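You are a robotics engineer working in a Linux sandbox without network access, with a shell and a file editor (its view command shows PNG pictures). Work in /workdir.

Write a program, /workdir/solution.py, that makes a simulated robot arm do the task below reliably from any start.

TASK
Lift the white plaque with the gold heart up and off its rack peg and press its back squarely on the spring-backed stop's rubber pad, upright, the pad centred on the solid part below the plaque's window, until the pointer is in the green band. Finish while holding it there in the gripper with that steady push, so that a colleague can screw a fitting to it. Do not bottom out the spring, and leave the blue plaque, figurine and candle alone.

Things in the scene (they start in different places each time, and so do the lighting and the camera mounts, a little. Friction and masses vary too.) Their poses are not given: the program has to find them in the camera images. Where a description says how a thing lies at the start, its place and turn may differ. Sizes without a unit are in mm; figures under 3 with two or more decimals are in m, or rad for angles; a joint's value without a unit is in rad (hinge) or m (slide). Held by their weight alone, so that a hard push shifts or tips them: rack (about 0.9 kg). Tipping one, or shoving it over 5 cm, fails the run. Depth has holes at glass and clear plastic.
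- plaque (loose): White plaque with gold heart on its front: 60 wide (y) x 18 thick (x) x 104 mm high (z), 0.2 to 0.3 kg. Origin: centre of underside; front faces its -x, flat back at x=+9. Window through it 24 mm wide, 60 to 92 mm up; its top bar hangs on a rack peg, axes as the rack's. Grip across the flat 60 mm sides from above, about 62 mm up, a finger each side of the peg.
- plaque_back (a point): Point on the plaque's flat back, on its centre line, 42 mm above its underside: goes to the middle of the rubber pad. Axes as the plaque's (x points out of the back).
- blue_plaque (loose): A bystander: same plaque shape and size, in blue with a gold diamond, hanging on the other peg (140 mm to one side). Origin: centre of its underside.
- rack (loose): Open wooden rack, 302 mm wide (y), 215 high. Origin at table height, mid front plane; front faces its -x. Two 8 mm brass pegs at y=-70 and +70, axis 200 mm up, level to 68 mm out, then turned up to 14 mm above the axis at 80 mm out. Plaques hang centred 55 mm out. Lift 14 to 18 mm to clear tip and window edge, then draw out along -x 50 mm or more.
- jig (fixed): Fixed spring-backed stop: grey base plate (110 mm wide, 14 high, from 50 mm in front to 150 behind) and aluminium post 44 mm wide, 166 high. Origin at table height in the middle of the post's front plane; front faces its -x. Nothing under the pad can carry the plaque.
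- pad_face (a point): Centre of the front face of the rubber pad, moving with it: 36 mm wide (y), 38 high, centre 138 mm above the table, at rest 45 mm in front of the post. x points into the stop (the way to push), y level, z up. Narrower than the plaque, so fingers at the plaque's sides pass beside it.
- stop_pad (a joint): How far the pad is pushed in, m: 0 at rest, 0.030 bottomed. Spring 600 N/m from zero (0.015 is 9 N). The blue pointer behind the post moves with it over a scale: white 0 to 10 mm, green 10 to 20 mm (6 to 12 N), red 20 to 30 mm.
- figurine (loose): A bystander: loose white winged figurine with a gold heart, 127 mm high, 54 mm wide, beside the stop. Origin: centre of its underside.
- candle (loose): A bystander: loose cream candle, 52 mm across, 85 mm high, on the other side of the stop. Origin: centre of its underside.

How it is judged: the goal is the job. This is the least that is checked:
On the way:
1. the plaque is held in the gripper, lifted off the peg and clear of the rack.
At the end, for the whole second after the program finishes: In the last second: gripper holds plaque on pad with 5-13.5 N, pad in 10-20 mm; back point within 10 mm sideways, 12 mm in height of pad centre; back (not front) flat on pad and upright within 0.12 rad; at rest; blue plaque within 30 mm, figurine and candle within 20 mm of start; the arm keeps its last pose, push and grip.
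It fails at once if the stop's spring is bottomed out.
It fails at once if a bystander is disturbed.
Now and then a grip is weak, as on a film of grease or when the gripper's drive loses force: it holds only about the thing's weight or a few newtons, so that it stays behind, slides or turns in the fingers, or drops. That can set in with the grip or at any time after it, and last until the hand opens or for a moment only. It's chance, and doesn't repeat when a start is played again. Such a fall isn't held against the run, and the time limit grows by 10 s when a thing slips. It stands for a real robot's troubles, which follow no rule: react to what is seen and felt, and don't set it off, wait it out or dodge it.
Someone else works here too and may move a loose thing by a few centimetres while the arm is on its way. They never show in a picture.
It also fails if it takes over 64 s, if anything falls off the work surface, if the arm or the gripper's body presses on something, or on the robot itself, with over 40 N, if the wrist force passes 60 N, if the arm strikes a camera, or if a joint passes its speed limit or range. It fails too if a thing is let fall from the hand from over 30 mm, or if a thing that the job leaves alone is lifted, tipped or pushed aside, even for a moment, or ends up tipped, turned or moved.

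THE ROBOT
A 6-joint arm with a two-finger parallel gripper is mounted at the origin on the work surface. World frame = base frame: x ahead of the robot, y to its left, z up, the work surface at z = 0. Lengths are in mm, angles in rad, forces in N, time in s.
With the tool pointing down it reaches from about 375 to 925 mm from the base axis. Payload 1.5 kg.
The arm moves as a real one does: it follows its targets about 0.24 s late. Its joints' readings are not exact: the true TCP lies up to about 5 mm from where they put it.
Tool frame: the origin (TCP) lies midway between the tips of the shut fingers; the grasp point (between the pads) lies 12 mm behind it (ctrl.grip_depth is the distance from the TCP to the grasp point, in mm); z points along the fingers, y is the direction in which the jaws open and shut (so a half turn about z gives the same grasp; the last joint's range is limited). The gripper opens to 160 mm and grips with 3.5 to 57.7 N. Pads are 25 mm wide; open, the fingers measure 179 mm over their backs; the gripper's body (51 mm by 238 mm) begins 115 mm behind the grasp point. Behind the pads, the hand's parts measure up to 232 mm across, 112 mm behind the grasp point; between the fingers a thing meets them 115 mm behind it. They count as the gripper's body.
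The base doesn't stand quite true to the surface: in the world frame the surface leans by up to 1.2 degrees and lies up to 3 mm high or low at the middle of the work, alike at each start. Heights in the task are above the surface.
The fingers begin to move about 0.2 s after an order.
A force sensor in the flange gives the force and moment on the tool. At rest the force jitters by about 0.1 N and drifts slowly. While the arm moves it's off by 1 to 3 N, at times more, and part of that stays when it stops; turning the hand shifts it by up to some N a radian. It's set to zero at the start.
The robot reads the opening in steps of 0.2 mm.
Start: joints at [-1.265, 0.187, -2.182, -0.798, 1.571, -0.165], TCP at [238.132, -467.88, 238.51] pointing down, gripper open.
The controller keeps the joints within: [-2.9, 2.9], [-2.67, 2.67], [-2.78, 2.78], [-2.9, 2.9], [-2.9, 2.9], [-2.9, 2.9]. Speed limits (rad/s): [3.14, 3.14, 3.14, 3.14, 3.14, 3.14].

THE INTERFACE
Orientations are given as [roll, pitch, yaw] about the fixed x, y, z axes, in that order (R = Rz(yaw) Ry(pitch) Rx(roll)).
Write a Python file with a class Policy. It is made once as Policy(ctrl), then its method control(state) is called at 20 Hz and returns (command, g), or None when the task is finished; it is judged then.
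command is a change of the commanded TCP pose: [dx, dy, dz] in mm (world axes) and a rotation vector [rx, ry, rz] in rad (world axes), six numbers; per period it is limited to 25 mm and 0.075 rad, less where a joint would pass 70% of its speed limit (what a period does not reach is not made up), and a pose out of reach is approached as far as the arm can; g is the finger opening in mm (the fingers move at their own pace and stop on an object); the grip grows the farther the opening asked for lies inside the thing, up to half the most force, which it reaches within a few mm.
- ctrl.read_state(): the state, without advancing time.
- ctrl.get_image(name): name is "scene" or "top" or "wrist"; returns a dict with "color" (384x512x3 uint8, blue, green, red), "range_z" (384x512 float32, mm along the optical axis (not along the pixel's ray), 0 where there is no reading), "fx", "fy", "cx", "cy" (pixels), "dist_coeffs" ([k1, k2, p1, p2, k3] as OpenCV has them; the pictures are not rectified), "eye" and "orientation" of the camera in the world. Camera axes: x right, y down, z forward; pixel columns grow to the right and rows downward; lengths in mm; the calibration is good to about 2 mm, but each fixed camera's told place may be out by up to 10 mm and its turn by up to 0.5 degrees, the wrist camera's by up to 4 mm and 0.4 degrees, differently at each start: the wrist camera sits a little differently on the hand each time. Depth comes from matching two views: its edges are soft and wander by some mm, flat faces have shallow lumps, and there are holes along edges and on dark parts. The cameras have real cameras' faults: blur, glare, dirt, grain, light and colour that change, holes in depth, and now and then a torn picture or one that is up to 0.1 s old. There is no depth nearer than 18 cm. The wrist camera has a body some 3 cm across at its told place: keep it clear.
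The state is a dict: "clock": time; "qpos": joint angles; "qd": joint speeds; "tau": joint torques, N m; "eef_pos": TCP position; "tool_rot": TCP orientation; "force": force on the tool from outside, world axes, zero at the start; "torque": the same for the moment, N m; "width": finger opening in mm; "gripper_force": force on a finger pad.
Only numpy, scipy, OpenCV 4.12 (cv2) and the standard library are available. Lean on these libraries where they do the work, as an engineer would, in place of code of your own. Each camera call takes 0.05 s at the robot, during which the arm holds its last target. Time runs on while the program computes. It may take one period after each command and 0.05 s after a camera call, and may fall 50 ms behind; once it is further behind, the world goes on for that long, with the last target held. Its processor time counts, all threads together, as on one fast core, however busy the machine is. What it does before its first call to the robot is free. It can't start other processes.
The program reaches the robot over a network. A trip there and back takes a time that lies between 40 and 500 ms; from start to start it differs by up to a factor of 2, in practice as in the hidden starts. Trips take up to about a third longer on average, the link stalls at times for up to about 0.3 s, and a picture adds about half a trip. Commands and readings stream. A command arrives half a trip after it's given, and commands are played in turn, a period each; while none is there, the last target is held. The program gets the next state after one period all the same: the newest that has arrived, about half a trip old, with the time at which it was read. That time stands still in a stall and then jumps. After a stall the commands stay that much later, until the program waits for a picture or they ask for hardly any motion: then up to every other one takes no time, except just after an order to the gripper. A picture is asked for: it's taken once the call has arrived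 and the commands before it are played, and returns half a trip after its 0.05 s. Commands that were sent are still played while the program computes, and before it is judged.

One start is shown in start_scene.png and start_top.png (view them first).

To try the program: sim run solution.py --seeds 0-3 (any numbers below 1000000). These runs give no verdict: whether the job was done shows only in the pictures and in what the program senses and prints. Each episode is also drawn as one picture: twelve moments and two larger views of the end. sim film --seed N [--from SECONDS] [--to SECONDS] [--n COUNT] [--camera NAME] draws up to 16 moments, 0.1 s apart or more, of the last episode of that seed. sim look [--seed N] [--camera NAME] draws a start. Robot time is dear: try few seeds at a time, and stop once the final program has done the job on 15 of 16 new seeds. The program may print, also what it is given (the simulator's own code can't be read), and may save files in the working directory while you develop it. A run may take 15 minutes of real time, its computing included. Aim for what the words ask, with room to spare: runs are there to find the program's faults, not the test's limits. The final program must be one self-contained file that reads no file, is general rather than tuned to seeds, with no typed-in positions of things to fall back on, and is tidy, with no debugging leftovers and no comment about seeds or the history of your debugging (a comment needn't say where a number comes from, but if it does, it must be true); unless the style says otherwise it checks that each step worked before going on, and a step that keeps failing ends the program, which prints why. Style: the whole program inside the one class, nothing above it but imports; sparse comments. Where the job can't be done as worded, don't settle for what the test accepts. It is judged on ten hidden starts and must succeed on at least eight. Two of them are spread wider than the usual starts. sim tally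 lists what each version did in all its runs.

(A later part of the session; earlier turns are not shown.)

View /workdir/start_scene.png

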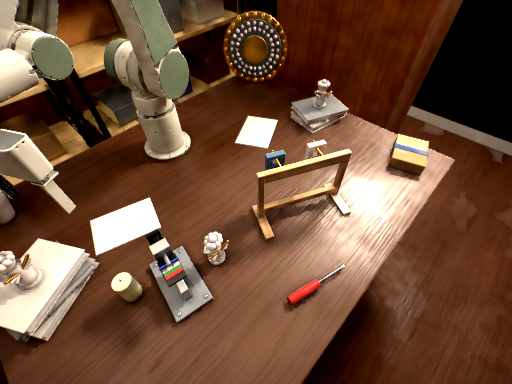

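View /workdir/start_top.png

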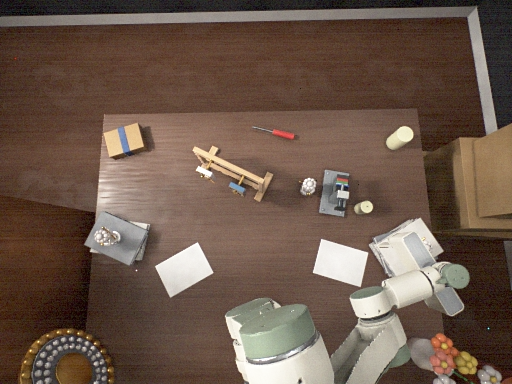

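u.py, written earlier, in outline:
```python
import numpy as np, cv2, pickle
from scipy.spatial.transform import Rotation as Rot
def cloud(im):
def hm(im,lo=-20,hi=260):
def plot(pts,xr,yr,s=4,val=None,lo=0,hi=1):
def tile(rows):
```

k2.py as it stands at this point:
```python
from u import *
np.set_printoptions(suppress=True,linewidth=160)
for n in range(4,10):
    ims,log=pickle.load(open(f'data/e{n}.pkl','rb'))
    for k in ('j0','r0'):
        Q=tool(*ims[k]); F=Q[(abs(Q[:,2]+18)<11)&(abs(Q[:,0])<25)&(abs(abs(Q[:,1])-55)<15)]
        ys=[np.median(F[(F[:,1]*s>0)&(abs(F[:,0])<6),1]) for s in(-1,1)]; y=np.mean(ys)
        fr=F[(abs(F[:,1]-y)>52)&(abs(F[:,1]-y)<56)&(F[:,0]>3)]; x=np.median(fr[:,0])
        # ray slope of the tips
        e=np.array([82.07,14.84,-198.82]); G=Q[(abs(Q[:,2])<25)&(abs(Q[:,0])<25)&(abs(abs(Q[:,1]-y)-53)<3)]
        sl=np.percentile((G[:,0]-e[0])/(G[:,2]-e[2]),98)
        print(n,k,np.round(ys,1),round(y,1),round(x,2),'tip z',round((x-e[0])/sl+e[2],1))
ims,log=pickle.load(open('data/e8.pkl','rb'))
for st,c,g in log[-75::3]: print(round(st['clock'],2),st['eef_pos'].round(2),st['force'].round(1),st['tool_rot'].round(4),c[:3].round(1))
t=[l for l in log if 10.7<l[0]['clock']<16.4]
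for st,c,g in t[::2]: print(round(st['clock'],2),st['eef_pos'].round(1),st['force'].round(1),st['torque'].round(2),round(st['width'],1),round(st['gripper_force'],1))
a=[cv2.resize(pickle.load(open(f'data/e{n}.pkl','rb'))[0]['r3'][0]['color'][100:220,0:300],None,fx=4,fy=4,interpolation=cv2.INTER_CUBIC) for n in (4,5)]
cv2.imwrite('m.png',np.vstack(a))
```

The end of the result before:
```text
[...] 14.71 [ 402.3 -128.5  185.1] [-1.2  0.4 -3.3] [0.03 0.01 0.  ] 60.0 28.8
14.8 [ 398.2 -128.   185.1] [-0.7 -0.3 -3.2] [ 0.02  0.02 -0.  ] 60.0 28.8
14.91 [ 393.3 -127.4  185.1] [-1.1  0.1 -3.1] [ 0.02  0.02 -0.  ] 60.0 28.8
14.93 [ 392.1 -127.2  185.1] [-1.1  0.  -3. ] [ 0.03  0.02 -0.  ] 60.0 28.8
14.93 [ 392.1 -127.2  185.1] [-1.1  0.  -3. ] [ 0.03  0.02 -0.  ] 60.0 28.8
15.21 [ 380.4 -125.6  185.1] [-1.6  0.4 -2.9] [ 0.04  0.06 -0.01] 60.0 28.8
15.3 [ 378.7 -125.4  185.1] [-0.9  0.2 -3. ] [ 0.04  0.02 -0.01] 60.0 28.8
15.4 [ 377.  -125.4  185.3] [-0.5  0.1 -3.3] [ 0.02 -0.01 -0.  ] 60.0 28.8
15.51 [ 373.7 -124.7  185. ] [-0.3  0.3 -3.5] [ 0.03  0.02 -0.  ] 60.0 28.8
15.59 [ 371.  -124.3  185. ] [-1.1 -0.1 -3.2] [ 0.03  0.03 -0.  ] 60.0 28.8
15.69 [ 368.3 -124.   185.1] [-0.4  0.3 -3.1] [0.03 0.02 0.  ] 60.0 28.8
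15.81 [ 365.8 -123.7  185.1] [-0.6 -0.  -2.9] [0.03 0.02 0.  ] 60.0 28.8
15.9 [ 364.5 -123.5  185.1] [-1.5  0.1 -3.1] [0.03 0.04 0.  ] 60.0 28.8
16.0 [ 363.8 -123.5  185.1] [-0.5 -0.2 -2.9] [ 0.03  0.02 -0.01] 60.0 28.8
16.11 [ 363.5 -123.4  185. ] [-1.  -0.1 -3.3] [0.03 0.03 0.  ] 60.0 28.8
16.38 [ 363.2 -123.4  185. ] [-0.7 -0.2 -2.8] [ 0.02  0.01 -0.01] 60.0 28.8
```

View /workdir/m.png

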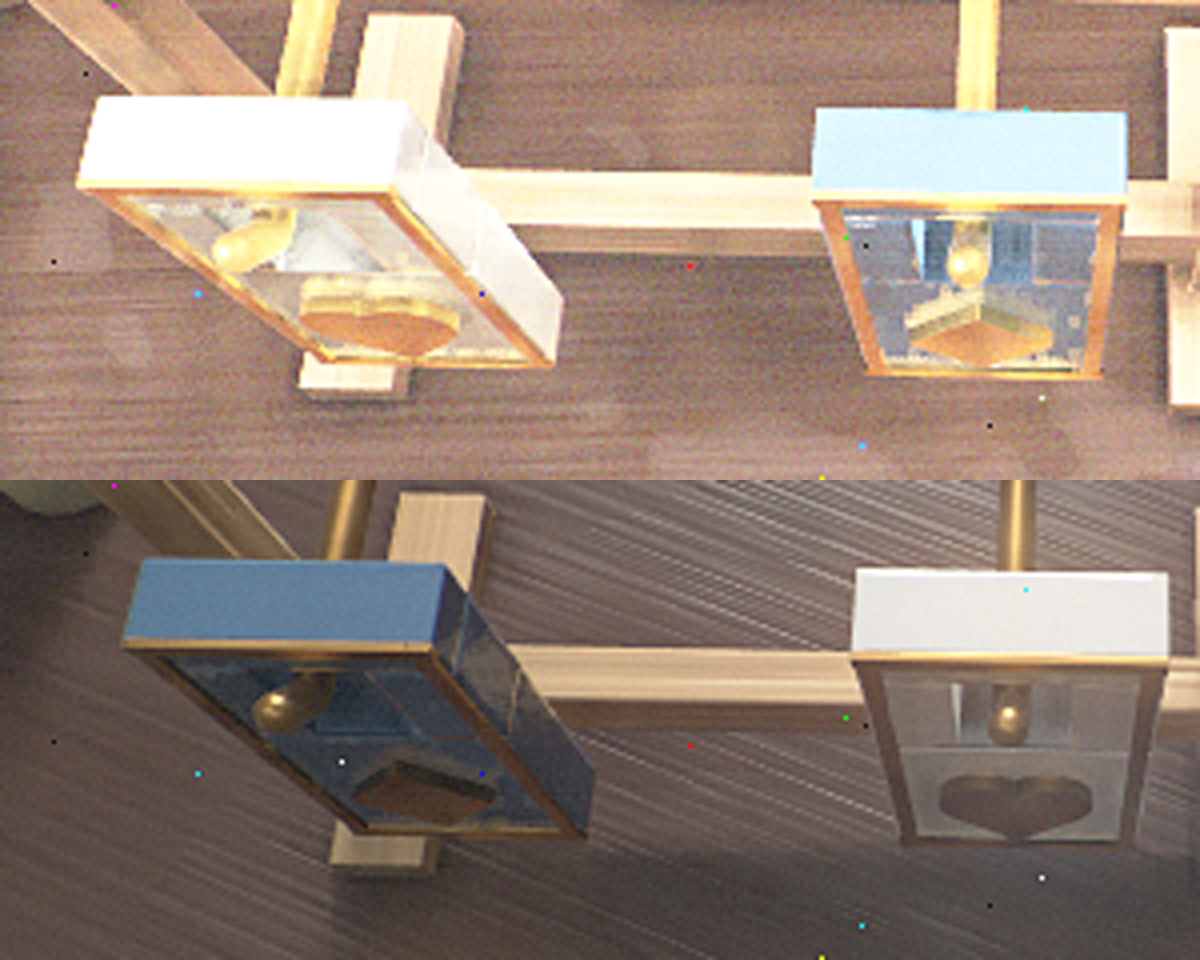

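```bash
cd /workdir; cat > solution.py <<'E'
from collections import deque
from itertools import product
from types import SimpleNamespace

import cv2
import numpy as np
from numpy.linalg import inv, norm
from scipy.spatial.transform import Rotation, Slerp


class Policy:
    """Takes the white plaque off its peg and holds it against the spring stop.

    Poses are 4x4 matrices in a frame levelled to the work surface, in mm.
    Steps are generators that yield one command per period.
    """

    class Failed(Exception):
        pass

    LINKS = (339.56, 420.47, 333.94, 86.33, 206.47, 275.17)  # fitted to joint and TCP readings
    LIMITS = np.array([2.9, 2.67, 2.78, 2.9, 2.9, 2.9])
    CELL, CORNER, GRID = 5.0, np.array([100.0, -700.0]), (180, 280)
    OPEN, SHUT = 100.0, 48.0
    LIFT, STROKE, SPRING = 18.0, 15.0, 0.6
    FAST = 420.0
    # Outlines from above: boxes (x0, x1, y0, y1) and the band of heights they lie in.
    RACK = ([(0, 20, -151, 151), (-64, -46, 40, 100), (-64, -46, -100, -40)], 190, 240)
    JIG = ([(-45, -33, -18, 18), (-33, 0, -10, 10), (0, 104, -24, 24)], 110, 185)

    def __init__(self, ctrl):
        self.yaws = np.arange(-1.4, 1.41, 0.07)
        self.rack_kernels = self.kernels(self.RACK[0])
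        self.jig_kernels = self.kernels(self.JIG[0])
        self.plaque_points = self.box((-9, 9), (-30, 30), (0, 104))
        self.finger_points = self.box((-12, 12), (0, 10), (-115, 0))
        self.body_points = np.vstack([self.box((-26, 26), (-119, 119), (-200, -123)),
                                      self.box((-45, 45), (-45, 45), (-330, -200)),
                                      self.box((30, 105), (-10, 40), (-220, -178))])
        self.ctrl = ctrl
        self.grip = self.pose(z=62 - ctrl.grip_depth, roll=np.pi)  # tool in the plaque's frame
        self.table = np.eye(4)
        self.rays = {}
        self.camera_error = None
        self.history = deque(maxlen=5)
        self.opening = self.OPEN
        self.side = None  # y of the white plaque's peg
        self.loose = None  # where the plaque was last known, once off the peg
        self.held = None  # the plaque in the tool's frame
        self.steps = self.job()

    def control(self, state):
        self.state = state
        if not self.history or state["clock"] > self.history[-1]["clock"]:
            self.history.append(state)
        try:
            return next(self.steps), self.opening
        except StopIteration:
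            return None
        except self.Failed as why:
            self.say(f"giving up: {why}")
            return None

    def say(self, text):
        print(f"{self.state['clock']:5.1f} s  {text}")

    # ---- the job

    def job(self):
        yield from self.survey()
        yield from self.locate_jig()
        for _ in range(7):
            take = self.take_from_rack if self.loose is None else self.take_from_table
            if (yield from take()) and (yield from self.carry()) and (yield from self.press()):
                return
            if self.held is not None:
                yield from self.put_down()
        raise self.Failed("the plaque could not be gripped and kept in the hand")

    def survey(self):
        for camera in ("top", "top", "scene", "top"):
            self.table = np.eye(4)
            view = self.look(camera)
            a, b, c = view.plane
            self.table = self.pose(z=c, roll=np.arctan(b), pitch=-np.arctan(a))
            view.points = self.into(self.table, view.points)
            self.rack = self.match(view, self.RACK, self.rack_kernels)
            self.jig = self.match(view, self.JIG, self.jig_kernels)
            if self.rack is not None and self.jig is not None:
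                break
            yield from self.wait(3)
        else:
            raise self.Failed("rack or stop not found in the fixed cameras")
        self.target = self.tool()
        # Rack and stop enter the height map later, from the more exact wrist pictures.
        rest = ~self.within(self.into(self.rack, view.points), (-110, 90), (-180, 180))
        rest &= ~self.within(self.into(self.jig, view.points), (-80, 170), (-70, 70))
        self.ground = np.zeros(self.GRID, np.float32)
        self.remember(view, rest & view.solid)
        yield from self.follow([self.raised(self.target, 285)], self.FAST)

    def locate_jig(self):
        for height in (275, 300, 260):
            yield from self.fly(self.jig @ self.pose(x=-10, z=height, roll=np.pi))
            view = self.look()
            jig = self.fit_jig(view)
            if jig is not None:
                self.jig = jig
                self.pointer_rest = self.pointer(view)
                self.remember(view)
                return
        raise self.Failed("the stop could not be measured")

    def take_from_rack(self):
        self.opening = self.OPEN
        plaque = yield from self.locate_on_rack()
        if plaque is None or not (yield from self.grasp_upright(plaque)):
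            return False
        up = self.pose(z=self.LIFT)
        yield from self.follow([up @ self.target], 45, self.pushed(9))
        yield from self.settle()
        if not self.still_held(self.look(), 3):
            self.say("the plaque did not come up with the hand")
            yield from self.follow([inv(up) @ self.target], 45, self.pushed(7))
            yield from self.release()
            return False

        start = self.target
        x, y, _ = self.into(self.rack, (start @ self.held)[:3, 3])
        centred = self.shifted(start, self.rack, 0, np.clip(self.side - y, -8, 8))
        out = self.shifted(centred, self.rack, -106 - x)
        drawn = yield from self.follow([centred, out], 40, self.pushed(2.2))
        yield from self.settle()
        firm = self.still_held(self.look(), 3)
        bar = self.into(self.rack, (self.tool() @ self.held @ self.pose(z=98))[:3, 3])
        if not firm and (bar[0] > -80 or not self.gripping()):
            self.say("the plaque slipped over the peg")
            if self.gripping():
                back = self.shifted(self.target, self.rack, max(-54 - bar[0], 0))
                yield from self.follow([back], 40, self.pushed(5))
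                yield from self.touch_down(self.LIFT)
            yield from self.release()
            return False
        if not drawn and not (yield from self.follow([out], 40, self.pushed(5))):
            raise self.Failed("the plaque catches on the peg")
        self.loose = self.target @ self.held
        farther = self.shifted(out, self.rack, -20)
        if self.joints(farther) is not None:
            yield from self.follow([farther], 120)
        self.say("plaque off the peg" if firm else "the plaque slipped in the fingers")
        return firm

    def locate_on_rack(self):
        missing = 0
        for _ in range(6):
            above = self.pose(-80, 0, 310) if self.side is None else self.pose(-55, self.side, 260)
            yield from self.fly(self.rack @ above @ self.pose(roll=np.pi))
            view = self.look()
            rack = self.fit_rack(view)
            if rack is None:
                continue
            moved = norm((rack @ above - self.rack @ above)[:2, 3])
            self.rack = rack
            self.remember(view, self.into(rack, view.points)[:, 0] > -90)
            if self.side is None:
                found = {y: self.hanging(view, y) for y in (-70, 70)}
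                if all(found.values()) and abs(found[70].blue - found[-70].blue) > 0.03:
                    self.side = min(found, key=lambda y: found[y].blue)
            elif moved < 15:
                plaque = self.hanging(view, self.side)
                if plaque:
                    return plaque.pose
                missing += 1
                if missing == 2:
                    self.say("the plaque is no longer on its peg")
                    self.loose = rack @ self.pose(-90, self.side)
                    return None
        raise self.Failed("the white plaque could not be made out on the rack")

    def grasp_upright(self, plaque):
        goal = plaque @ self.grip
        yield from self.follow([self.raised(goal, self.target[2, 3])], 150)
        reached = yield from self.follow([goal], 130, self.pushed(8))
        yield from self.settle()
        seen = self.between_fingers(self.look()) if reached else None
        if seen is None or self.slide(seen, inv(self.grip)) > 8:
            self.say("the plaque is not between the fingers")
        elif (yield from self.close()):
            self.held = seen
            return True
        yield from self.release()
        return False

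    def carry(self):
        legs = self.route(self.target, self.pressing(-30), self.held)
        if legs is None:
            raise self.Failed("no free way to the stop")
        if (yield from self.travel(legs, 280, lambda: not self.gripping())):
            yield from self.settle()
            if self.still_held(self.look(), 4):
                return True
        self.say("the plaque slipped on the way")
        return False

    def press(self):
        yield from self.follow([self.pressing(-4)], 60, self.pushed(6))
        yield from self.settle()
        zero = self.force()
        load = lambda: (zero - self.force()) @ self.jig[:3, :3]
        stroke = lambda: self.pad_error()[0]
        wrong = lambda: (not self.gripping() or load()[0] > 14
                         or load()[0] < self.SPRING * stroke() - 3.5)
        goal = self.pressing(self.STROKE)
        for _ in range(4):
            if not (yield from self.follow([goal], 14, wrong)):
                break
            yield from self.settle(contact=True)
            view = self.look()
            if not self.still_held(view, 3):
                break
            push, pointer = load(), self.pointer(view)
            pushed_in = stroke() if None in (pointer, self.pointer_rest) else pointer - self.pointer_rest
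            _, aside, high = self.pad_error()
            if abs(pushed_in - self.STROKE) < 2.5 and 6.5 < push[0] < 11.5:
                yield from self.wait(6)
                if not self.gripping() or abs(load()[0] - push[0]) > 1.2:
                    break
                self.say(f"holding: pointer at {pushed_in:.1f} mm, push {push[0]:.1f} N, "
                         f"{aside:.1f} mm aside and {high:.1f} mm high of the pad's centre")
                return True
            short = self.STROKE - (pushed_in + push[0] / self.SPRING) / 2
            goal = self.shifted(self.target, self.jig, np.clip(1.1 * short, -4, 4))
        self.say("the push does not hold")
        yield from self.follow([self.shifted(self.target, self.jig, -35 - stroke())], 70)
        return False

    def pressing(self, stroke):
        return self.jig @ self.pose(-45 - 9 + stroke, 0, 138 - 42) @ inv(self.held)

    def pad_error(self):
        back = self.tool() @ self.held @ self.pose(9, 0, 42)
        return self.into(self.jig, back[:3, 3]) - [-45, 0, 138]

    # ---- after a slip

    def put_down(self):
        """Stands a badly held plaque on the table, so that it can be gripped anew."""
        yield from self.settle()
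        if self.gripping(0):
            self.still_held(self.look(), 0)
        if self.gripping(0):
            plan = self.plan_place(self.target, self.held, self.standing_spots())
            if plan is None:
                raise self.Failed("no room to put the plaque down")
            yield from self.place(plan)
        else:
            self.say("the plaque has dropped")
            self.loose = self.tool() @ self.held
            yield from self.release()

    def place(self, legs):
        if (yield from self.travel(legs, 300, lambda: not self.gripping(0))):
            yield from self.settle()
            yield from self.touch_down(28)
        self.loose = self.tool() @ self.held
        yield from self.release()

    def take_from_table(self):
        plaque = yield from self.locate_on_table()
        self.loose = plaque
        self.opening = self.OPEN
        if plaque[2, 2] > 0.98:
            above = self.pose(z=85) @ plaque @ self.grip
            legs = self.route(self.target, above) if self.free(plaque @ self.grip, 1) else None
            if legs:
                yield from self.travel(legs, self.FAST)
                if not (yield from self.grasp_upright(plaque)):
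                    return False
                yield from self.follow([self.pose(z=25) @ self.target], 80)
                yield from self.settle()
                return self.still_held(self.look(), 3)
        yield from self.turn_over(plaque)
        return False

    def locate_on_table(self):
        self.opening = 160.0
        last = self.loose[:2, 3]
        for out, aside, height in ((-40, 0, 270), (-90, 0, 380), (0, 130, 330), (0, -130, 330)):
            bearing = np.arctan2(last[1], last[0])
            spot = self.pose(yaw=bearing) @ self.pose(max(norm(last) + out, 330), aside, height, np.pi)
            yield from self.fly(spot)
            view = self.look()
            plaque = self.fit_loose(view)
            if plaque is not None:
                own = self.within(self.into(plaque, view.points), (-18, 18), (-38, 38), (-8, 112))
                self.remember(view, ~own)
                self.floor = view.plane
                return plaque
        raise self.Failed("the plaque was not found on the table")

    def turn_over(self, plaque):
        """Stands a fallen plaque up, or else lays it where it can be stood up from."""
        self.say("picking the plaque up from the table")
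        grasps = [(tool, self.route(self.target, tool @ self.pose(z=-45)))
                  for tool in self.grasps(plaque)]
        for spots in (self.standing_spots(), self.lying_spots(plaque)):
            for tool, legs in grasps:
                plan = legs and self.plan_place(self.pose(z=60) @ tool, inv(tool) @ plaque, spots)
                if not plan:
                    continue
                yield from self.travel(legs, self.FAST)
                yield from self.follow([self.pose(z=5) @ tool], 90, self.pushed(8))
                yield from self.settle()
                yield from self.touch_down(7)
                yield from self.follow([self.pose(z=1.5) @ self.target], 30)
                if (yield from self.close()):
                    self.held = inv(tool) @ plaque
                    yield from self.follow([self.pose(z=60) @ tool], 120)
                    yield from self.place(plan)
                else:
                    yield from self.release()
                return
        raise self.Failed("the fallen plaque cannot be reached")

    def grasps(self, plaque):
        """Free grasps across the plaque's sides, leaning from its top end towards a face."""
        face = 1 if plaque[2, 0] > 0 else -1
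        for lean, flip in product((0.8, 1.0, 1.2, 1.4, 0.55, 1.57, 0.3, 0, 1.85), (0, np.pi)):
            tool = (plaque @ self.pose(z=58, pitch=face * lean)
                    @ self.pose(z=-self.ctrl.grip_depth, roll=np.pi, yaw=flip))
            tips = self.outof(tool, np.array(list(product((-12.5, 12.5), (-55, 55), (0,)))))
            tool[2, 3] += max(0, 2 - self.height(tips, self.floor).min())
            if self.free(tool, 1):
                yield tool

    def spots(self):
        room = cv2.distanceTransform((self.ground < 9).astype(np.uint8), cv2.DIST_L2, 5) * self.CELL
        for radius, bearing in product(range(400, 661, 35), np.arange(-0.8, 0.81, 0.08)):
            xy = radius * np.array([np.cos(bearing), np.sin(bearing)])
            if room[self.cells(xy)] > 75:
                yield xy, bearing, max(0, 130 - room[self.cells(xy)])

    def standing_spots(self):
        return [(self.pose(*xy, self.floor @ [*xy, 1], yaw=bearing + turn), tight + 40 * abs(turn))
                for xy, bearing, tight in self.spots() for turn in np.arange(-2.4, 2.41, 0.4)]

    def lying_spots(self, plaque):
        flat = self.pose(z=9, pitch=-np.sign(plaque[2, 0]) * np.pi / 2) @ self.pose(z=-52)
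        heading = 0 if flat[0, 2] > 0 else np.pi
        return [(self.pose(*xy, self.floor @ [*xy, 1], yaw=bearing + heading + turn) @ flat, 2 * tight)
                for xy, bearing, tight in self.spots() for turn in (-1.2, -0.6, 0, 0.6, 1.2)]

    def plan_place(self, start, held, spots):
        """The way to just above the nearest spot that the hand can reach and leave."""
        tools = np.array([spot for spot, _ in spots]).reshape(-1, 4, 4) @ inv(held)
        turns = Rotation.from_matrix(tools[:, :3, :3] @ start[:3, :3].T).magnitude()
        costs = norm(tools[:, :2, 3] - start[:2, 3], axis=1) + 100 * turns + [c for _, c in spots]
        tries = 0
        for i in np.argsort(costs):
            tool, spot = tools[i], spots[i][0]
            if (self.free(tool, 3) and self.free(tool @ self.pose(z=-55), 3)
                    and (spot[2, 2] < 0.9 or self.free(spot @ self.grip, 3))):
                legs = self.route(start, self.pose(z=10) @ tool, held)
                tries += 1
                if legs or tries == 4:
                    return legs
        return None

    # ---- hand

    def gripping(self, least=12):
        return 55 < self.state["width"] < 66 and self.state["gripper_force"] >= least

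    def close(self):
        self.opening = self.SHUT
        for count in range(45):
            yield np.zeros(6)
            widths = [s["width"] for s in self.history][-3:]
            if widths[-1] < self.OPEN - 15 and np.ptp(widths) < 0.5:
                break
        if not self.gripping():
            self.say("no firm grip on the plaque")
        return self.gripping()

    def release(self):
        self.held, self.opening = None, self.OPEN
        for _ in range(30):
            yield np.zeros(6)
            if self.state["width"] > self.OPEN - 20:
                break
        yield from self.follow([self.target @ self.pose(z=-55)], 200)

    def still_held(self, view, tolerance):
        """Updates the plaque's pose in the hand and tells whether it has stayed put."""
        seen = self.between_fingers(view)
        if seen is None:
            seen = self.between_fingers(self.look())
        if seen is None:
            return False
        slid, self.held = self.slide(seen, self.held), seen
        return slid < tolerance and self.gripping()

    def slide(self, a, b):
        line = np.array([[9.0, 0, 20], [9.0, 0, 80]])
        return norm(self.outof(a, line) - self.outof(b, line), axis=1).max()

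    # ---- motion

    def tool(self):
        return inv(self.table) @ self.pose(*self.state["eef_pos"], *self.state["tool_rot"])

    def force(self):
        return np.mean([s["force"] for s in self.history][-3:], axis=0) @ self.table[:3, :3]

    def pushed(self, limit):
        zero = self.force()
        return lambda: norm(self.force() - zero) > limit

    def wait(self, periods):
        for _ in range(periods):
            yield np.zeros(6)

    def command(self, goal):
        turn = Rotation.from_matrix(goal[:3, :3] @ self.target[:3, :3].T).as_rotvec()
        step = np.array([goal[:3, 3] - self.target[:3, 3], turn])
        self.target = goal
        return (step @ self.table[:3, :3].T).ravel()

    def follow(self, poses, speed, stop=None):
        """Moves smoothly through the poses; False if `stop` cut the move short."""
        path = np.array([self.target, *poses])
        turns = Rotation.from_matrix(path[:, :3, :3])
        times = np.maximum(norm(np.diff(path[:, :3, 3], axis=0), axis=1) / speed,
                           (turns[1:] * turns[:-1].inv()).magnitude() / 1.3)
        joints = [self.joints(pose) for pose in path]
        if all(q is not None for q in joints):
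            times = np.maximum(times, np.abs(np.diff(joints, axis=0)).max(axis=1) / 1.6)
        if times.sum() < 1e-3:
            return True
        knots = np.r_[0, np.cumsum(times + 1e-6)]
        ramp = int(np.clip(min(speed / 35, 4 + 20 * knots[-1]), 4, 10))
        pace = np.convolve(np.ones(int(20 * knots[-1]) + 1), np.ones(ramp)).cumsum()
        ticks = pace / pace[-1] * knots[-1]
        for tick, turn in zip(ticks, Slerp(knots, turns)(ticks).as_matrix()):
            goal = np.eye(4)
            goal[:3, :3] = turn
            goal[:3, 3] = [np.interp(tick, knots, path[:, i, 3]) for i in range(3)]
            yield self.command(goal)
            if stop and stop():
                return False
        return True

    def settle(self, contact=False):
        """Waits for rest. A free arm that rests off its target shows where the target really is."""
        begun = self.state["clock"]
        for _ in range(60):
            yield np.zeros(6)
            places = np.array([s["eef_pos"] for s in self.history])
            error = norm((self.tool() - self.target)[:3, 3])
            if error < 1.2 and norm(places[-1] - places[-2]) < 0.4 and not contact:
                return
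            if self.state["clock"] > begun + 1 and norm(np.ptp(places, axis=0)) < 0.25:
                break
        if error > 4 and not contact:
            self.target = self.tool()

    def touch_down(self, most):
        """Lowers to first contact; the target never leads the hand by more than a few mm."""
        zero, lowest = self.force()[2], self.target[2, 3] - most
        for _ in range(120):
            z = self.tool()[2, 3]
            if self.force()[2] - zero > 3.5 or z < lowest + 1:
                break
            step = np.clip(self.target[2, 3] - max(z - 4, lowest), 0, 0.8)
            yield self.command(self.pose(z=-step) @ self.target)
        yield self.command(self.pose(z=max(z - self.target[2, 3], 0)) @ self.target)

    def fly(self, goal):
        """Takes the empty hand to a viewpoint, above everything on the table."""
        legs = [[self.raised(self.target, 260)]]
        legs.append(self.sweep(legs[0][0], goal) or [goal])
        if self.target[2, 2] > -0.95:
            legs = self.route(self.target, goal) or legs
        yield from self.travel(legs, self.FAST)
        yield from self.settle()

    def travel(self, legs, speed, stop=None):
        for leg in legs:
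            if not (yield from self.follow(leg, speed, stop)):
                return False
        return True

    # ---- planning

    def joints(self, tool):
        """Inverse kinematics on the arm's starting branch; None if out of reach."""
        d1, a2, a3, d4, d5, d6 = self.LINKS
        tool = self.table @ tool
        x, y, z = tool[:3, 3] - d6 * tool[:3, 2]
        if np.hypot(x, y) < 2 * d4:
            return None
        q1 = np.arctan2(y, x) - np.arcsin(d4 / np.hypot(x, y))
        m = self.pose(yaw=-q1) @ tool
        q5, lean = np.arccos(np.clip(-m[1, 2], -1, 1)), np.arctan2(-m[2, 2], m[0, 2])
        lean = (lean + np.pi / 2) % (2 * np.pi) - np.pi / 2
        q6 = np.arctan2(-m[1, 1], m[1, 0]) - np.pi / 2
        q6 = (q6 + np.pi) % (2 * np.pi) - np.pi
        u = np.sqrt(x * x + y * y - d4 * d4) - d5 * np.sin(lean)
        v = z - d1 - d5 * np.cos(lean)
        elbow = (u * u + v * v - a2 * a2 - a3 * a3) / (2 * a2 * a3)
        if abs(elbow) > 0.95 or not 0.35 < q5 < 2.8:
            return None
        q3 = -np.arccos(elbow)
        q2 = np.arctan2(u, v) + np.arctan2(a3 * np.sin(q3), a2 + a3 * elbow)
        q = np.array([q1, q2, q3, lean - q2 + q3, q5, q6])
        return q if (np.abs(q) < self.LIMITS - 0.015).all() else None

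    def links(self, q):
        """Forward kinematics: the frames of joints 4 and 5 and of the tool."""
        d1, a2, a3, d4, d5, d6 = self.LINKS
        fourth = (inv(self.table) @ self.pose(z=d1, pitch=q[1], yaw=q[0])
                  @ self.pose(z=a2, pitch=-q[2]) @ self.pose(y=d4, z=a3, pitch=q[3]))
        fifth = fourth @ self.pose(z=d5, pitch=np.pi / 2, yaw=q[4] - np.pi / 2)
        return fourth, fifth, fifth @ self.pose(z=d6, yaw=q[5] + np.pi)

    def sweep(self, start, goal, bulge=0):
        """Tool poses along a straight line in joint space, bowed outwards by `bulge`."""
        a, b = self.joints(start), self.joints(goal)
        if a is None or b is None:
            return None
        poses = []
        for t in np.linspace(0, 1, 3 + int(np.abs(b - a).max() / 0.06))[1:]:
            pose = self.links(a + t * (b - a))[2]
            pose[:2, 3] *= 1 + bulge * np.sin(np.pi * t) / norm(pose[:2, 3])
            poses.append(pose)
        return poses

    def free(self, tool, margin, held=None):
        """Whether the pose is in reach and clear of the height map widened by `margin` cells."""
        q = self.joints(tool)
        if q is None:
            return False
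        fourth, fifth, _ = self.links(q)
        wrist = np.linspace(fourth[:3, 3], fifth[:3, 3], 5)
        if wrist[:, 2].min() < 90 or (norm(wrist[0, :2]) < 190 and wrist[0, 2] < 400):
            return False
        finger = self.finger_points + [0, (self.OPEN if held is None else 60) / 2, 0]
        parts = [finger, finger * [1, -1, 1], self.body_points]
        if held is not None:
            parts.append(self.outof(held, self.plaque_points))
        points = self.outof(tool, np.vstack(parts))
        under = self.widened[margin][self.cells(points[:, :2])]
        return (norm(points[:, :2], axis=1).min() > 150
                and points[2 * len(finger):, 2].min() > 4
                and not ((under > 9) & (points[:, 2] < under + 4 * margin)).any()
                and (wrist[:, 2] > self.widened[12][self.cells(wrist[:, :2])] + 70).all())

    def route(self, start, goal, held=None):
        """Up, across and down: the lowest free way, bowed away from things where it can be."""
        for level in (0, 130, 200, 290, 340):
            a, b = self.raised(start, level), self.raised(goal, level)
            ways = [self.sweep(a, b, bulge) for bulge in (0, -35, 35, -70)]
            for way in sorted(filter(None, ways), key=self.crowding):
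                if all(self.free(pose, 4, held) for pose in way[:-1]):
                    return [[a], way, [goal]]
        return None

    def crowding(self, way):
        return np.mean([self.widened[20][self.cells(pose[:2, 3])] > 60 for pose in way]).round(1)

    def remember(self, view, keep=True):
        keep = keep & view.solid & (view.height < 228)
        self.ground = np.maximum(self.ground, self.raster(view.points[keep], view.height[keep]))
        self.widened = {n: cv2.dilate(self.ground, cv2.getStructuringElement(
            cv2.MORPH_ELLIPSE, (2 * n + 1,) * 2)) for n in (1, 3, 4, 12, 20)}
        self.floor = view.plane if view.wrist else np.zeros(3)

    # ---- vision

    def look(self, camera="wrist"):
        """A picture as points, with their colours and their heights above the surface."""
        for _ in range(4):
            image = self.ctrl.get_image(camera)
            self.state = self.ctrl.read_state()
            if camera not in self.rays:
                matrix = np.array([[image["fx"], 0, image["cx"]], [0, image["fy"], image["cy"]], [0, 0, 1]])
                pixels = np.indices(image["range_z"].shape, np.float32)[::-1].reshape(2, -1).T
                rays = cv2.undistortPoints(pixels[:, None].copy(), matrix, np.asarray(image["dist_coeffs"]))
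                self.rays[camera] = np.c_[rays[:, 0], np.ones(len(rays))]
            depth, square = image["range_z"], np.ones((3, 3), np.uint8)
            jump = cv2.dilate(depth, square) - cv2.erode(np.where(depth > 0, depth, 1e4), square)
            known = depth.ravel() > 0
            eye = inv(self.table) @ self.pose(*image["eye"], *image["orientation"])
            view = SimpleNamespace(
                points=self.outof(eye, (self.rays[camera] * depth.reshape(-1, 1))[known]),
                colour=image["color"].reshape(-1, 3)[known], wrist=camera == "wrist",
                solid=(jump < 0.04 * depth).ravel()[known], eye=eye[:3, 3], tool=self.tool())
            if view.wrist:
                if self.camera_error is None:
                    self.camera_error = self.sight_fingers(view)
                if self.camera_error is None:
                    continue
                view.points -= view.tool[:3, :3] @ self.camera_error
            near = view.points[::23]
            near = near[self.within(near, (150, 950), (-650, 650), (-35, 35))]
            if len(near) < 200:
                continue
            view.plane = np.array([0, 0, np.median(near[:, 2])])
            for band in (20, 8, 4):
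                flat = near[np.abs(self.height(near, view.plane)) < band]
                view.plane = np.linalg.lstsq(np.c_[flat[:, :2], np.ones(len(flat))], flat[:, 2], rcond=None)[0]
            view.height = self.height(view.points, view.plane)
            return view
        raise self.Failed(f"no usable picture from the {camera} camera")

    def sight_fingers(self, view):
        """The wrist camera's mounting error, from where it sees the open fingers."""
        points = self.into(view.tool, view.points)
        half = self.state["width"] / 2
        points = points[self.within(points, (-25, 25), (-half - 20, half + 20), (-29, -7))]
        inner = [points[(sign * points[:, 1] > 25) & (np.abs(points[:, 0]) < 5), 1] for sign in (-1, 1)]
        if min(map(len, inner)) < 20:
            return None
        y = np.mean([np.median(face) for face in inner])
        edge = points[(np.abs(np.abs(points[:, 1] - y) - half - 4) < 2) & (points[:, 0] > 3), 0]
        return np.array([np.median(edge) - 12, y, 0]) if len(edge) > 20 else None

    def kernels(self, boxes):
        grid = np.indices((73, 73)).reshape(2, -1).T * self.CELL - 36 * self.CELL
        result = []
        for yaw in self.yaws:
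            local = grid @ self.pose(yaw=yaw)[:2, :2]
            body, rim, around = (np.any([self.within(local, (a - m, b + m), (c - m, d + m))
                                         for a, b, c, d in boxes], axis=0) for m in (0, 6, 30))
            result.append(((body - 0.5 * (around & ~rim)) / body.sum()).reshape(73, 73))
        return np.float32(result)

    def match(self, view, outline, kernels, near=None):
        """Rough pose of an outline in the height picture, anywhere or close to `near`."""
        _, low, high = outline
        keep = view.height < (235 if view.wrist else np.inf)
        heights = self.raster(view.points[keep], view.height[keep])
        mask = np.float32((heights > low) & (heights < high)) - (heights >= high)
        places = np.indices(self.GRID).transpose(1, 2, 0) * self.CELL + self.CORNER + self.CELL / 2
        if near is None:
            allowed, turns = np.abs(norm(places, axis=2) - 630) < 310, np.zeros(len(kernels))
        else:
            allowed = norm(places - near[:2, 3], axis=2) < 75
            turns = np.abs(self.yaws - np.arctan2(near[1, 0], near[0, 0]))
        best, pose = 0.33, None
        for yaw, kernel in zip(self.yaws[turns < 0.36], kernels[turns < 0.36]):
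            score = cv2.filter2D(mask, -1, kernel, borderType=cv2.BORDER_CONSTANT) * allowed
            if score.max() > best:
                best, pose = score.max(), self.pose(*places.reshape(-1, 2)[score.argmax()], yaw=yaw)
        return pose

    def patch(self, points, narrowest):
        """The largest flat patch among the points: a frame with y along its length, and its size."""
        if len(points) < 40:
            return None
        cells = ((points[:, :2] - points[:, :2].min(axis=0)) / 2).astype(int) + 8
        mask = np.zeros(cells.max(axis=0) + 9, np.uint8)
        mask[tuple(cells.T)] = 1
        mask = cv2.morphologyEx(mask, cv2.MORPH_CLOSE, np.ones((3, 3), np.uint8))
        mask = cv2.morphologyEx(mask, cv2.MORPH_OPEN, np.ones((narrowest // 2 | 1,) * 2, np.uint8))
        count, labels, stats, _ = cv2.connectedComponentsWithStats(mask)
        if count < 2:
            return None
        inside = labels[tuple(cells.T)] == 1 + stats[1:, cv2.CC_STAT_AREA].argmax()
        points = points[inside]
        along = np.linalg.eigh(np.cov(points[:, :2].T))[1][:, 1]
        frame = self.pose(z=np.median(points[:, 2]), yaw=np.arctan(-along[0] / (along[1] or 1e-9)))
        low, high = np.percentile(self.into(frame, points)[:, :2], [1, 99], axis=0)
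        return SimpleNamespace(pose=frame @ self.pose(*(low + high) / 2), size=high - low, inside=inside)

    def fit_jig(self, view):
        jig = self.match(view, self.JIG, self.jig_kernels, self.jig)
        for _ in range(0 if jig is None else 2):
            points = self.into(jig, view.points)
            post = self.patch(points[self.within(points, (-25, 55), (-45, 45))
                                     & (np.abs(view.height - 166) < 4)], 14)
            if post is None or norm(post.size - [30, 44]) > 10:
                return None
            centre = post.pose[:3, 3]
            scale = self.patch(points[self.within(points - centre, (46, 100), (-45, 45), (-44, -34))], 14)
            if scale is None or abs(scale.size.max() - 48) > 8:
                return None
            dx, dy = scale.pose[:2, 3] - centre[:2]
            jig = jig @ self.pose(*centre, yaw=np.arctan2(dy, dx)) @ self.pose(-15, 0, -166)
        return jig

    def pointer(self, view):
        points = self.into(self.jig, view.points)
        bar = points[self.within(points, (42, 100), (-21, 21), (137, 150)) & (np.abs(points[:, 1]) > 10)]
        return float(np.median(bar[:, 0])) if len(bar) > 15 else None

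    def fit_rack(self, view):
        rack = self.match(view, self.RACK, self.rack_kernels, self.rack)
        for _ in range(0 if rack is None else 2):
            points = self.into(rack, view.points)
            rail = points[self.within(points, (-14, 40), (-145, 145)) & (np.abs(view.height - 215) < 4)]
            if len(rail) < 500:
                return None
            slope, middle = np.polyfit(rail[:, 1], rail[:, 0], 1)
            rack = rack @ self.pose(middle - 10, 0, np.median(rail[:, 2]) - 215, yaw=-np.arctan(slope))
            points = self.into(rack, view.points)
            pegs = points[self.within(points, (-38, -8), (-95, 95), (200, 208)), 1]
            pegs = pegs[np.abs(pegs) > 45]
            if len(pegs) < 30:
                return None
            rack = rack @ self.pose(y=np.median(pegs - 70 * np.sign(pegs)))
        return rack

    def hanging(self, view, side):
        points = self.into(self.rack, view.points)
        near = self.within(points, (-95, -6), (side - 50, side + 50), (211, 223))
        top = self.patch(points[near], 10)
        if top is None or norm(top.size - [18, 59]) > 9:
            return None
        blue, _, red = np.median(view.colour[near][top.inside], axis=0)
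        return SimpleNamespace(pose=self.rack @ top.pose @ self.pose(z=-104),
                               blue=(blue - red) / (blue + red + 1))

    def between_fingers(self, view):
        """The plaque in the tool's frame, from the plane of its back and its window's sill."""
        frame = self.pose(roll=np.pi)
        points = self.into(view.tool @ frame, view.points)
        points = points[self.within(points, (-45, 45), (-27, 27), (-105, 45)) & (view.height > 5)]
        strips = points[np.abs(points[:, 1]) > 15]
        best, back = 200, None
        for pitch in np.arange(-0.6, 0.61, 0.02):
            counts, edges = np.histogram(strips @ [np.cos(pitch), 0, -np.sin(pitch)], 100, (-50, 50))
            counts = counts[1:] + counts[:-1]
            if counts.max() > best:
                best, back = counts.max(), self.pose(pitch=pitch) @ self.pose(edges[counts.argmax() + 1])
        if back is None:
            return None
        face = self.into(back, strips)
        face = face[np.abs(face[:, 0]) < 1.5]
        slope, offset = np.polyfit(face[:, 2], face[:, 0], 1)
        back = back @ self.pose(offset, pitch=np.arctan(slope))
        ledges = self.into(back, points)
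        ledges = ledges[self.within(ledges, (-14, -2))]
        aside = np.abs(ledges[:, 1])
        bottoms = np.r_[ledges[(aside > 4.5) & (aside < 10), 2] - 60, ledges[aside > 15, 2] - 104]
        votes = [np.sum(np.abs(bottoms - z) < 2) for z in range(-110, -20)]
        if max(votes) < 25:
            return None
        bottom = np.median(bottoms[np.abs(bottoms - (np.argmax(votes) - 110)) < 2.5])
        return frame @ back @ self.pose(-9, 0, bottom)

    def fit_loose(self, view):
        """The plaque standing, lying or leaning among the things new on the table."""
        new = view.solid & (view.height > 8) & (view.height < 135)
        jig, rack = self.into(self.jig, view.points), self.into(self.rack, view.points)
        new &= ~self.within(jig, (-54, 154), (-59, 59), (-9, 18))
        new &= ~self.within(jig, (-3, 154), (-30, 30)) & ~self.within(jig, (-48, 0), (-21, 21), (118, 170))
        new &= ~self.within(rack, (-4, 24), (-155, 155)) & ~self.within(rack, (-70, -40), (-105, 105), (110, 220))
        points, colour, height = view.points[new], view.colour[new], view.height[new]
        mask = cv2.dilate(np.uint8(self.raster(points, height) > 0), np.ones((2, 2), np.uint8))
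        labels = cv2.connectedComponents(mask)[1][self.cells(points[:, :2])]
        groups = [labels == n for n in np.flatnonzero(np.bincount(labels) > 300)]
        for group in sorted(groups, key=lambda g: norm(points[g, :2].mean(axis=0) - self.loose[:2, 3])):
            plaque = self.fit_standing(points[group], height[group])
            if plaque is None:
                plaque = self.fit_lying(points[group], colour[group], view.eye)
            if plaque is not None:
                return plaque
        return None

    def fit_standing(self, points, height):
        top = self.patch(points[np.abs(height - np.percentile(height, 95)) < 3], 10)
        if top is None or norm(top.size - [18, 58]) > 8 or not 98 < np.percentile(height, 95) < 124:
            return None
        turned = top.pose[:2, 0] @ self.loose[:2, 0] < 0
        return top.pose @ self.pose(z=-104, yaw=np.pi * turned)

    def fit_lying(self, points, colour, eye):
        rng, sample = np.random.default_rng(0), points[::1 + len(points) // 1000]
        a, b, c = sample[rng.integers(len(sample), size=(3, 150))]
        normals = np.cross(b - a, c - a)
        normals /= norm(normals, axis=1, keepdims=True) + 1e-9
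        inliers = (np.abs(sample @ normals.T - np.sum(a * normals, axis=1)) < 2) & normals.any(axis=1)
        face = sample[inliers[:, inliers.sum(axis=0).argmax()]]
        normal = np.linalg.eigh(np.cov(face.T))[1][:, 0]
        normal *= np.sign(normal @ (eye - face.mean(axis=0)))
        frame = self.pose(*face.mean(axis=0))
        frame[:3, :3] = Rotation.align_vectors([normal], [[0, 0, 1]])[0].as_matrix()
        local = self.into(frame, points)
        level = (local[:, 2] > -3.5) & (local[:, 2] < 7)
        found = self.patch(local[level], 6)
        if found is None or norm(found.size - [58, 101]) > 11:
            return None
        centre = frame @ found.pose
        x, y, _ = self.into(centre, points[level]).T
        windows = [np.sum((np.abs(x) < 8) & (np.abs(y - end) < 12)) for end in (-24, 24)]
        top = -1 if windows[0] < windows[1] else 1
        blue, _, red = colour[level].T.astype(float)
        warmth = (red - blue) / (red + blue + 1)
        heart = (np.abs(x) < 7) & (np.abs(top * y + 21) < 7)
        plain = (np.abs(np.abs(x) - 18) < 3) & (np.abs(top * y - 24) < 14)
        if min(windows) > 0.5 * max(windows) or not heart.any() or not plain.any():
            return None
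        z = self.into(centre, points[level])[:, 2]
        front = (np.median(warmth[heart]) - np.median(warmth[plain]) > 0.06
                 or np.median(z[heart]) - np.median(z[plain]) > 2)
        return (centre @ self.pose(z=-9, yaw=top * np.pi / 2) @ self.pose(pitch=np.pi / 2)
                @ self.pose(z=-52, yaw=0 if front else np.pi))

    # ---- geometry

    @staticmethod
    def pose(x=0.0, y=0.0, z=0.0, roll=0.0, pitch=0.0, yaw=0.0):
        (cr, cp, cy), (sr, sp, sy) = np.cos([roll, pitch, yaw]), np.sin([roll, pitch, yaw])
        return np.array([[cy * cp, cy * sp * sr - sy * cr, cy * sp * cr + sy * sr, x],
                         [sy * cp, sy * sp * sr + cy * cr, sy * sp * cr - cy * sr, y],
                         [-sp, cp * sr, cp * cr, z], [0, 0, 0, 1]])

    @staticmethod
    def into(frame, points):
        return (points - frame[:3, 3]) @ frame[:3, :3]

    @staticmethod
    def outof(frame, points):
        return points @ frame[:3, :3].T + frame[:3, 3]

    @staticmethod
    def within(points, *ranges):
        return np.all([(points[:, i] >= a) & (points[:, i] <= b) for i, (a, b) in enumerate(ranges)], axis=0)

    @staticmethod
    def height(points, plane):
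        return points[:, 2] - points[:, :2] @ plane[:2] - plane[2]

    @staticmethod
    def box(*ranges):
        return np.array(list(product(*(np.linspace(a, b, 2 + int((b - a) / 22)) for a, b in ranges))))

    def raised(self, pose, level):
        return self.pose(z=max(0, level - pose[2, 3])) @ pose

    def shifted(self, pose, frame, x, y=0):
        return self.pose(*frame[:3, :2] @ [x, y]) @ pose

    def cells(self, xy):
        return tuple(np.clip(((xy - self.CORNER) // self.CELL).astype(int), 0, np.array(self.GRID) - 1).T)

    def raster(self, points, heights):
        grid = np.zeros(self.GRID, np.float32)
        tall = heights > 5
        np.maximum.at(grid, self.cells(points[tall, :2]), np.float32(heights[tall]))
        grid[[0, -1]] = grid[:, [0, -1]] = 0
        return grid
E
cat > devtail.py <<'E'

import pickle, os, traceback
Base=Policy
class Policy(Base):
    def __init__(s, ctrl):
        class C:
            grip_depth=ctrl.grip_depth
            def read_state(_): return ctrl.read_state()
            def get_image(_,n):
                im=ctrl.get_image(n); s.ims.append((n,im,ctrl.read_state())); return im
        s.ims=[]; s.log=[]; s.notes=[]
        super().__init__(C())
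    def still_held(s,view,tol):
        old=s.held; r=super().still_held(view,tol)
        h=s.pose(roll=np.pi)@s.held
        print(f"   [{len(s.ims)-1}] t{s.state['clock']:.1f} held x{h[0,3]:.1f} z{h[2,3]:.1f} p{h[0,2]:.3f} slid {s.slide(old,s.held):.1f} {'NOTSEEN' if old is s.held else ''} w{s.state['width']:.1f} g{s.state['gripper_force']:.0f} f{s.force().round(1)}")
        return r
    def fit_loose(s,view):
        r=super().fit_loose(view); s.notes.append((len(s.ims)-1,s.loose,r))
        print(f"   [{len(s.ims)-1}] t{s.state['clock']:.1f} loose",None if r is None else (r[:3,3].round(0),'x',r[:3,0].round(2),'z',r[:3,2].round(2)))
        return r
    def control(s,st):
        try: out=super().control(st)
        except Exception: traceback.print_exc(); print(traceback.format_exc()); out=None
        s.log.append((st,out))
        if out is None:
            n=f"{os.getpid()}_{int(s.ims[0][1]['eye'][0]*100)}"
            pickle.dump(dict(ims=s.ims,log=s.log,notes=s.notes,**{k:getattr(s,k,None) for k in('table','rack','jig','ground','camera_error','side','floor','loose')}),open(f'/workdir/data/d{n}.pkl','wb'))
            print('dump',n,'rack',s.rack[:3,3].round(0),round(s.rack[1,0],2),s.side,'jig',s.jig[:3,3].round(0),round(s.jig[1,0],2),'cam',s.camera_error.round(1))
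        return out
E
cat > off.py <<'E'
from u import *
import solution, time
np.set_printoptions(suppress=True,linewidth=160,precision=2)
class C:
    grip_depth=11.5
    def get_image(s,n): return s.im
    def read_state(s): return s.st
if __name__=='__main__':
  for n in range(4,10):
    ims,log=pickle.load(open(f'data/e{n}.pkl','rb'))
    c=C(); p=solution.Policy(c)
    def L(k): c.im,c.st=ims[k]; p.state=c.st
    L('top'); t=time.process_time(); next(p.survey()); print(n,'survey',time.process_time()-t,p.rack[:3,3],p.jig[:3,3],p.jig[1,0])
    print(' ik',max(np.abs(p.joints(np.linalg.inv(p.table)@p.pose(*l[0]['eef_pos'],*l[0]['tool_rot']))-l[0]['qpos']).max() for l in log[::20]), np.abs(p.links(c.st['qpos'])[2]-p.tool()).max())
    L('j0'); t=time.process_time(); v=p.look(); t1=time.process_time(); p.jig=p.fit_jig(v); p.remember(v); print(' jig',t1-t,time.process_time()-t1,p.jig[:3,3],p.jig[1,0],p.pointer(v),p.camera_error)
    Q=p.into(p.jig,v.points); pad=p.patch(Q[p.within(Q,(-60,-20),(-30,30),(154,161))],6); print('  pad',pad.pose[:3,3],pad.size)
    for k in('r0','r1'):
        L(k); v=p.look(); p.rack=p.fit_rack(v); Q=p.into(p.rack,v.points); r=Q[p.within(Q,(-20,40),(-140,140),(211,220))]
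        print(' rack',p.rack[:3,3],p.rack[1,0],np.percentile(r[:,0],[1,99]),[(h and ((np.linalg.inv(p.rack)@h.pose)[:3,3],round((np.linalg.inv(p.rack)@h.pose)[1,0],3),round(h.blue,2))) for h in (p.hanging(v,-70),p.hanging(v,70))])
    for k in ('g0','g2','p0','p1'):
        if k in ims:
            L(k); v=p.look(); p.held=h=p.between_fingers(v); print(' ',k,h[:3,3],round(h[0,2],3),p.pad_error() if k[0]=='p' else '',p.pointer(v))
E
python3 off.py
```

```text
4 survey 0.9036693509999998 [642.5 247.5   0. ] [ 587.5 -287.5    0. ] 0.13954311464423794
 ik 1.2212453270876722e-15 1.1368683772161603e-13
 jig 0.23232614600000012 0.429929558 [ 584.09 -288.24    2.35] 0.1012223457667527 57.66193792277518 [-1.87 -0.32  0.  ]
  pad [-38.56  -0.36 156.72] [11.94 32.55]
 rack [638.05 245.15   1.86] -0.07259058537420232 [ 1.09 18.08] [(array([-54.73, -69.62, 111.31]), np.float64(-0.004), np.float64(0.07)), (array([-54.72,  69.52, 111.75]), np.float64(0.018), np.float64(0.0))]
 rack [637.99 246.18   1.34] -0.07431667029740574 [ 0.92 18.33] [(array([-54.89, -70.  , 111.16]), np.float64(-0.008), np.float64(0.04)), (array([-54.97,  68.56, 111.78]), np.float64(0.004), np.float64(0.0))]
5 survey 1.0015252219999997 [ 472.5 -117.5    0. ] [482.5 317.5   0. ] 1.3322676295501878e-15
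 ik 1.3322676295501878e-15 5.684341886080802e-14
 jig 0.28605680799999966 0.48039484700000035 [491.6  304.67   5.21] -0.05363392011590693 57.406647692930875 [-1.39 -3.97  0.  ]
  pad [-39.07   0.44 156.56] [10.85 31.63]
 rack [ 479.53 -133.72    8.54] 0.3633428994949385 [ 1.33 17.91] [(array([-54.64, -69.72, 112.68]), np.float64(-0.023), np.float64(-0.02)), (array([-54.54,  69.48, 111.18]), np.float64(-0.006), np.float64(0.15))]
 rack [ 479.49 -133.24    8.07] 0.36152164652347635 [ 1.05 18.27] [(array([-55.16, -70.02, 112.99]), np.float64(-0.007), np.float64(-0.02)), (array([-54.88,  68.93, 111.49]), np.float64(-0.002), np.float64(0.18))]
6 survey 0.9073650719999993 [657.5 247.5   0. ] [ 502.5 -307.5    0. ] -0.20845989984609845
 ik 8.881784197001252e-16 1.1368683772161603e-13
 jig 0.2548555309999987 0.3977486310000007 [ 495.73 -313.52   -7.48] -0.24065799319057854 57.869543605235776 [-2.85 -0.8   0.  ]
  pad [-38.56  -0.33 156.92] [10.51 32.1 ]
 rack [651.04 250.74  -8.77] 0.07408682813374447 [ 1.06 18.12] [(array([-55.32, -69.15, 112.34]), np.float64(0.012), np.float64(-0.01)), (array([-54.88,  70.08, 111.36]), np.float64(-0.001), np.float64(0.15))]
 rack [650.89 250.79  -8.66] 0.07589705482179836 [ 1.13 18.29] [(array([-55.32, -68.82, 112.21]), np.float64(-0.005), np.float64(-0.05)), (array([-54.77,  67.76, 111.24]), np.float64(0.01), np.float64(0.13))]
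  g0 [ 3.24  0.   50.79] -0.003  None
  g2 [ 3.55  0.   50.49] -0.006  None
  p0 [ 3.57  0.   50.49] -0.008 [-20.71   1.52   1.66] None
  p1 [ 3.52  0.   50.51] -0.007 [13.48  1.39 -0.4 ] 71.36319468050236
7 survey 0.9899864570000005 [ 202.5 -257.5    0. ] [ 542.5 -307.5    0. ] -0.20845989984609845
 ik 1.1102230246251565e-15 5.684341886080802e-14
 jig 0.2225198509999995 0.4138011810000002 [ 553.93 -316.52    0.44] -0.16090298141581172 57.63119132526458 [ 0.47 -1.33  0.  ]
  pad [-38.23   0.99 156.67] [10.5  31.47]
Traceback (most recent call last):
  File "/workdir/off.py", line 18, in <module>
    L(k); v=p.look(); p.rack=p.fit_rack(v); Q=p.into(p.rack,v.points); r=Q[p.within(Q,(-20,40),(-140,140),(211,220))]
                                              ~~~~~~^^^^^^^^^^^^^^^^^
  File "/workdir/solution.py", line 821, in into
    return (points - frame[:3, 3]) @ frame[:3, :3]
                     ~~~~~^^^^^^^
TypeError: 'NoneType' object is not subscriptable
```

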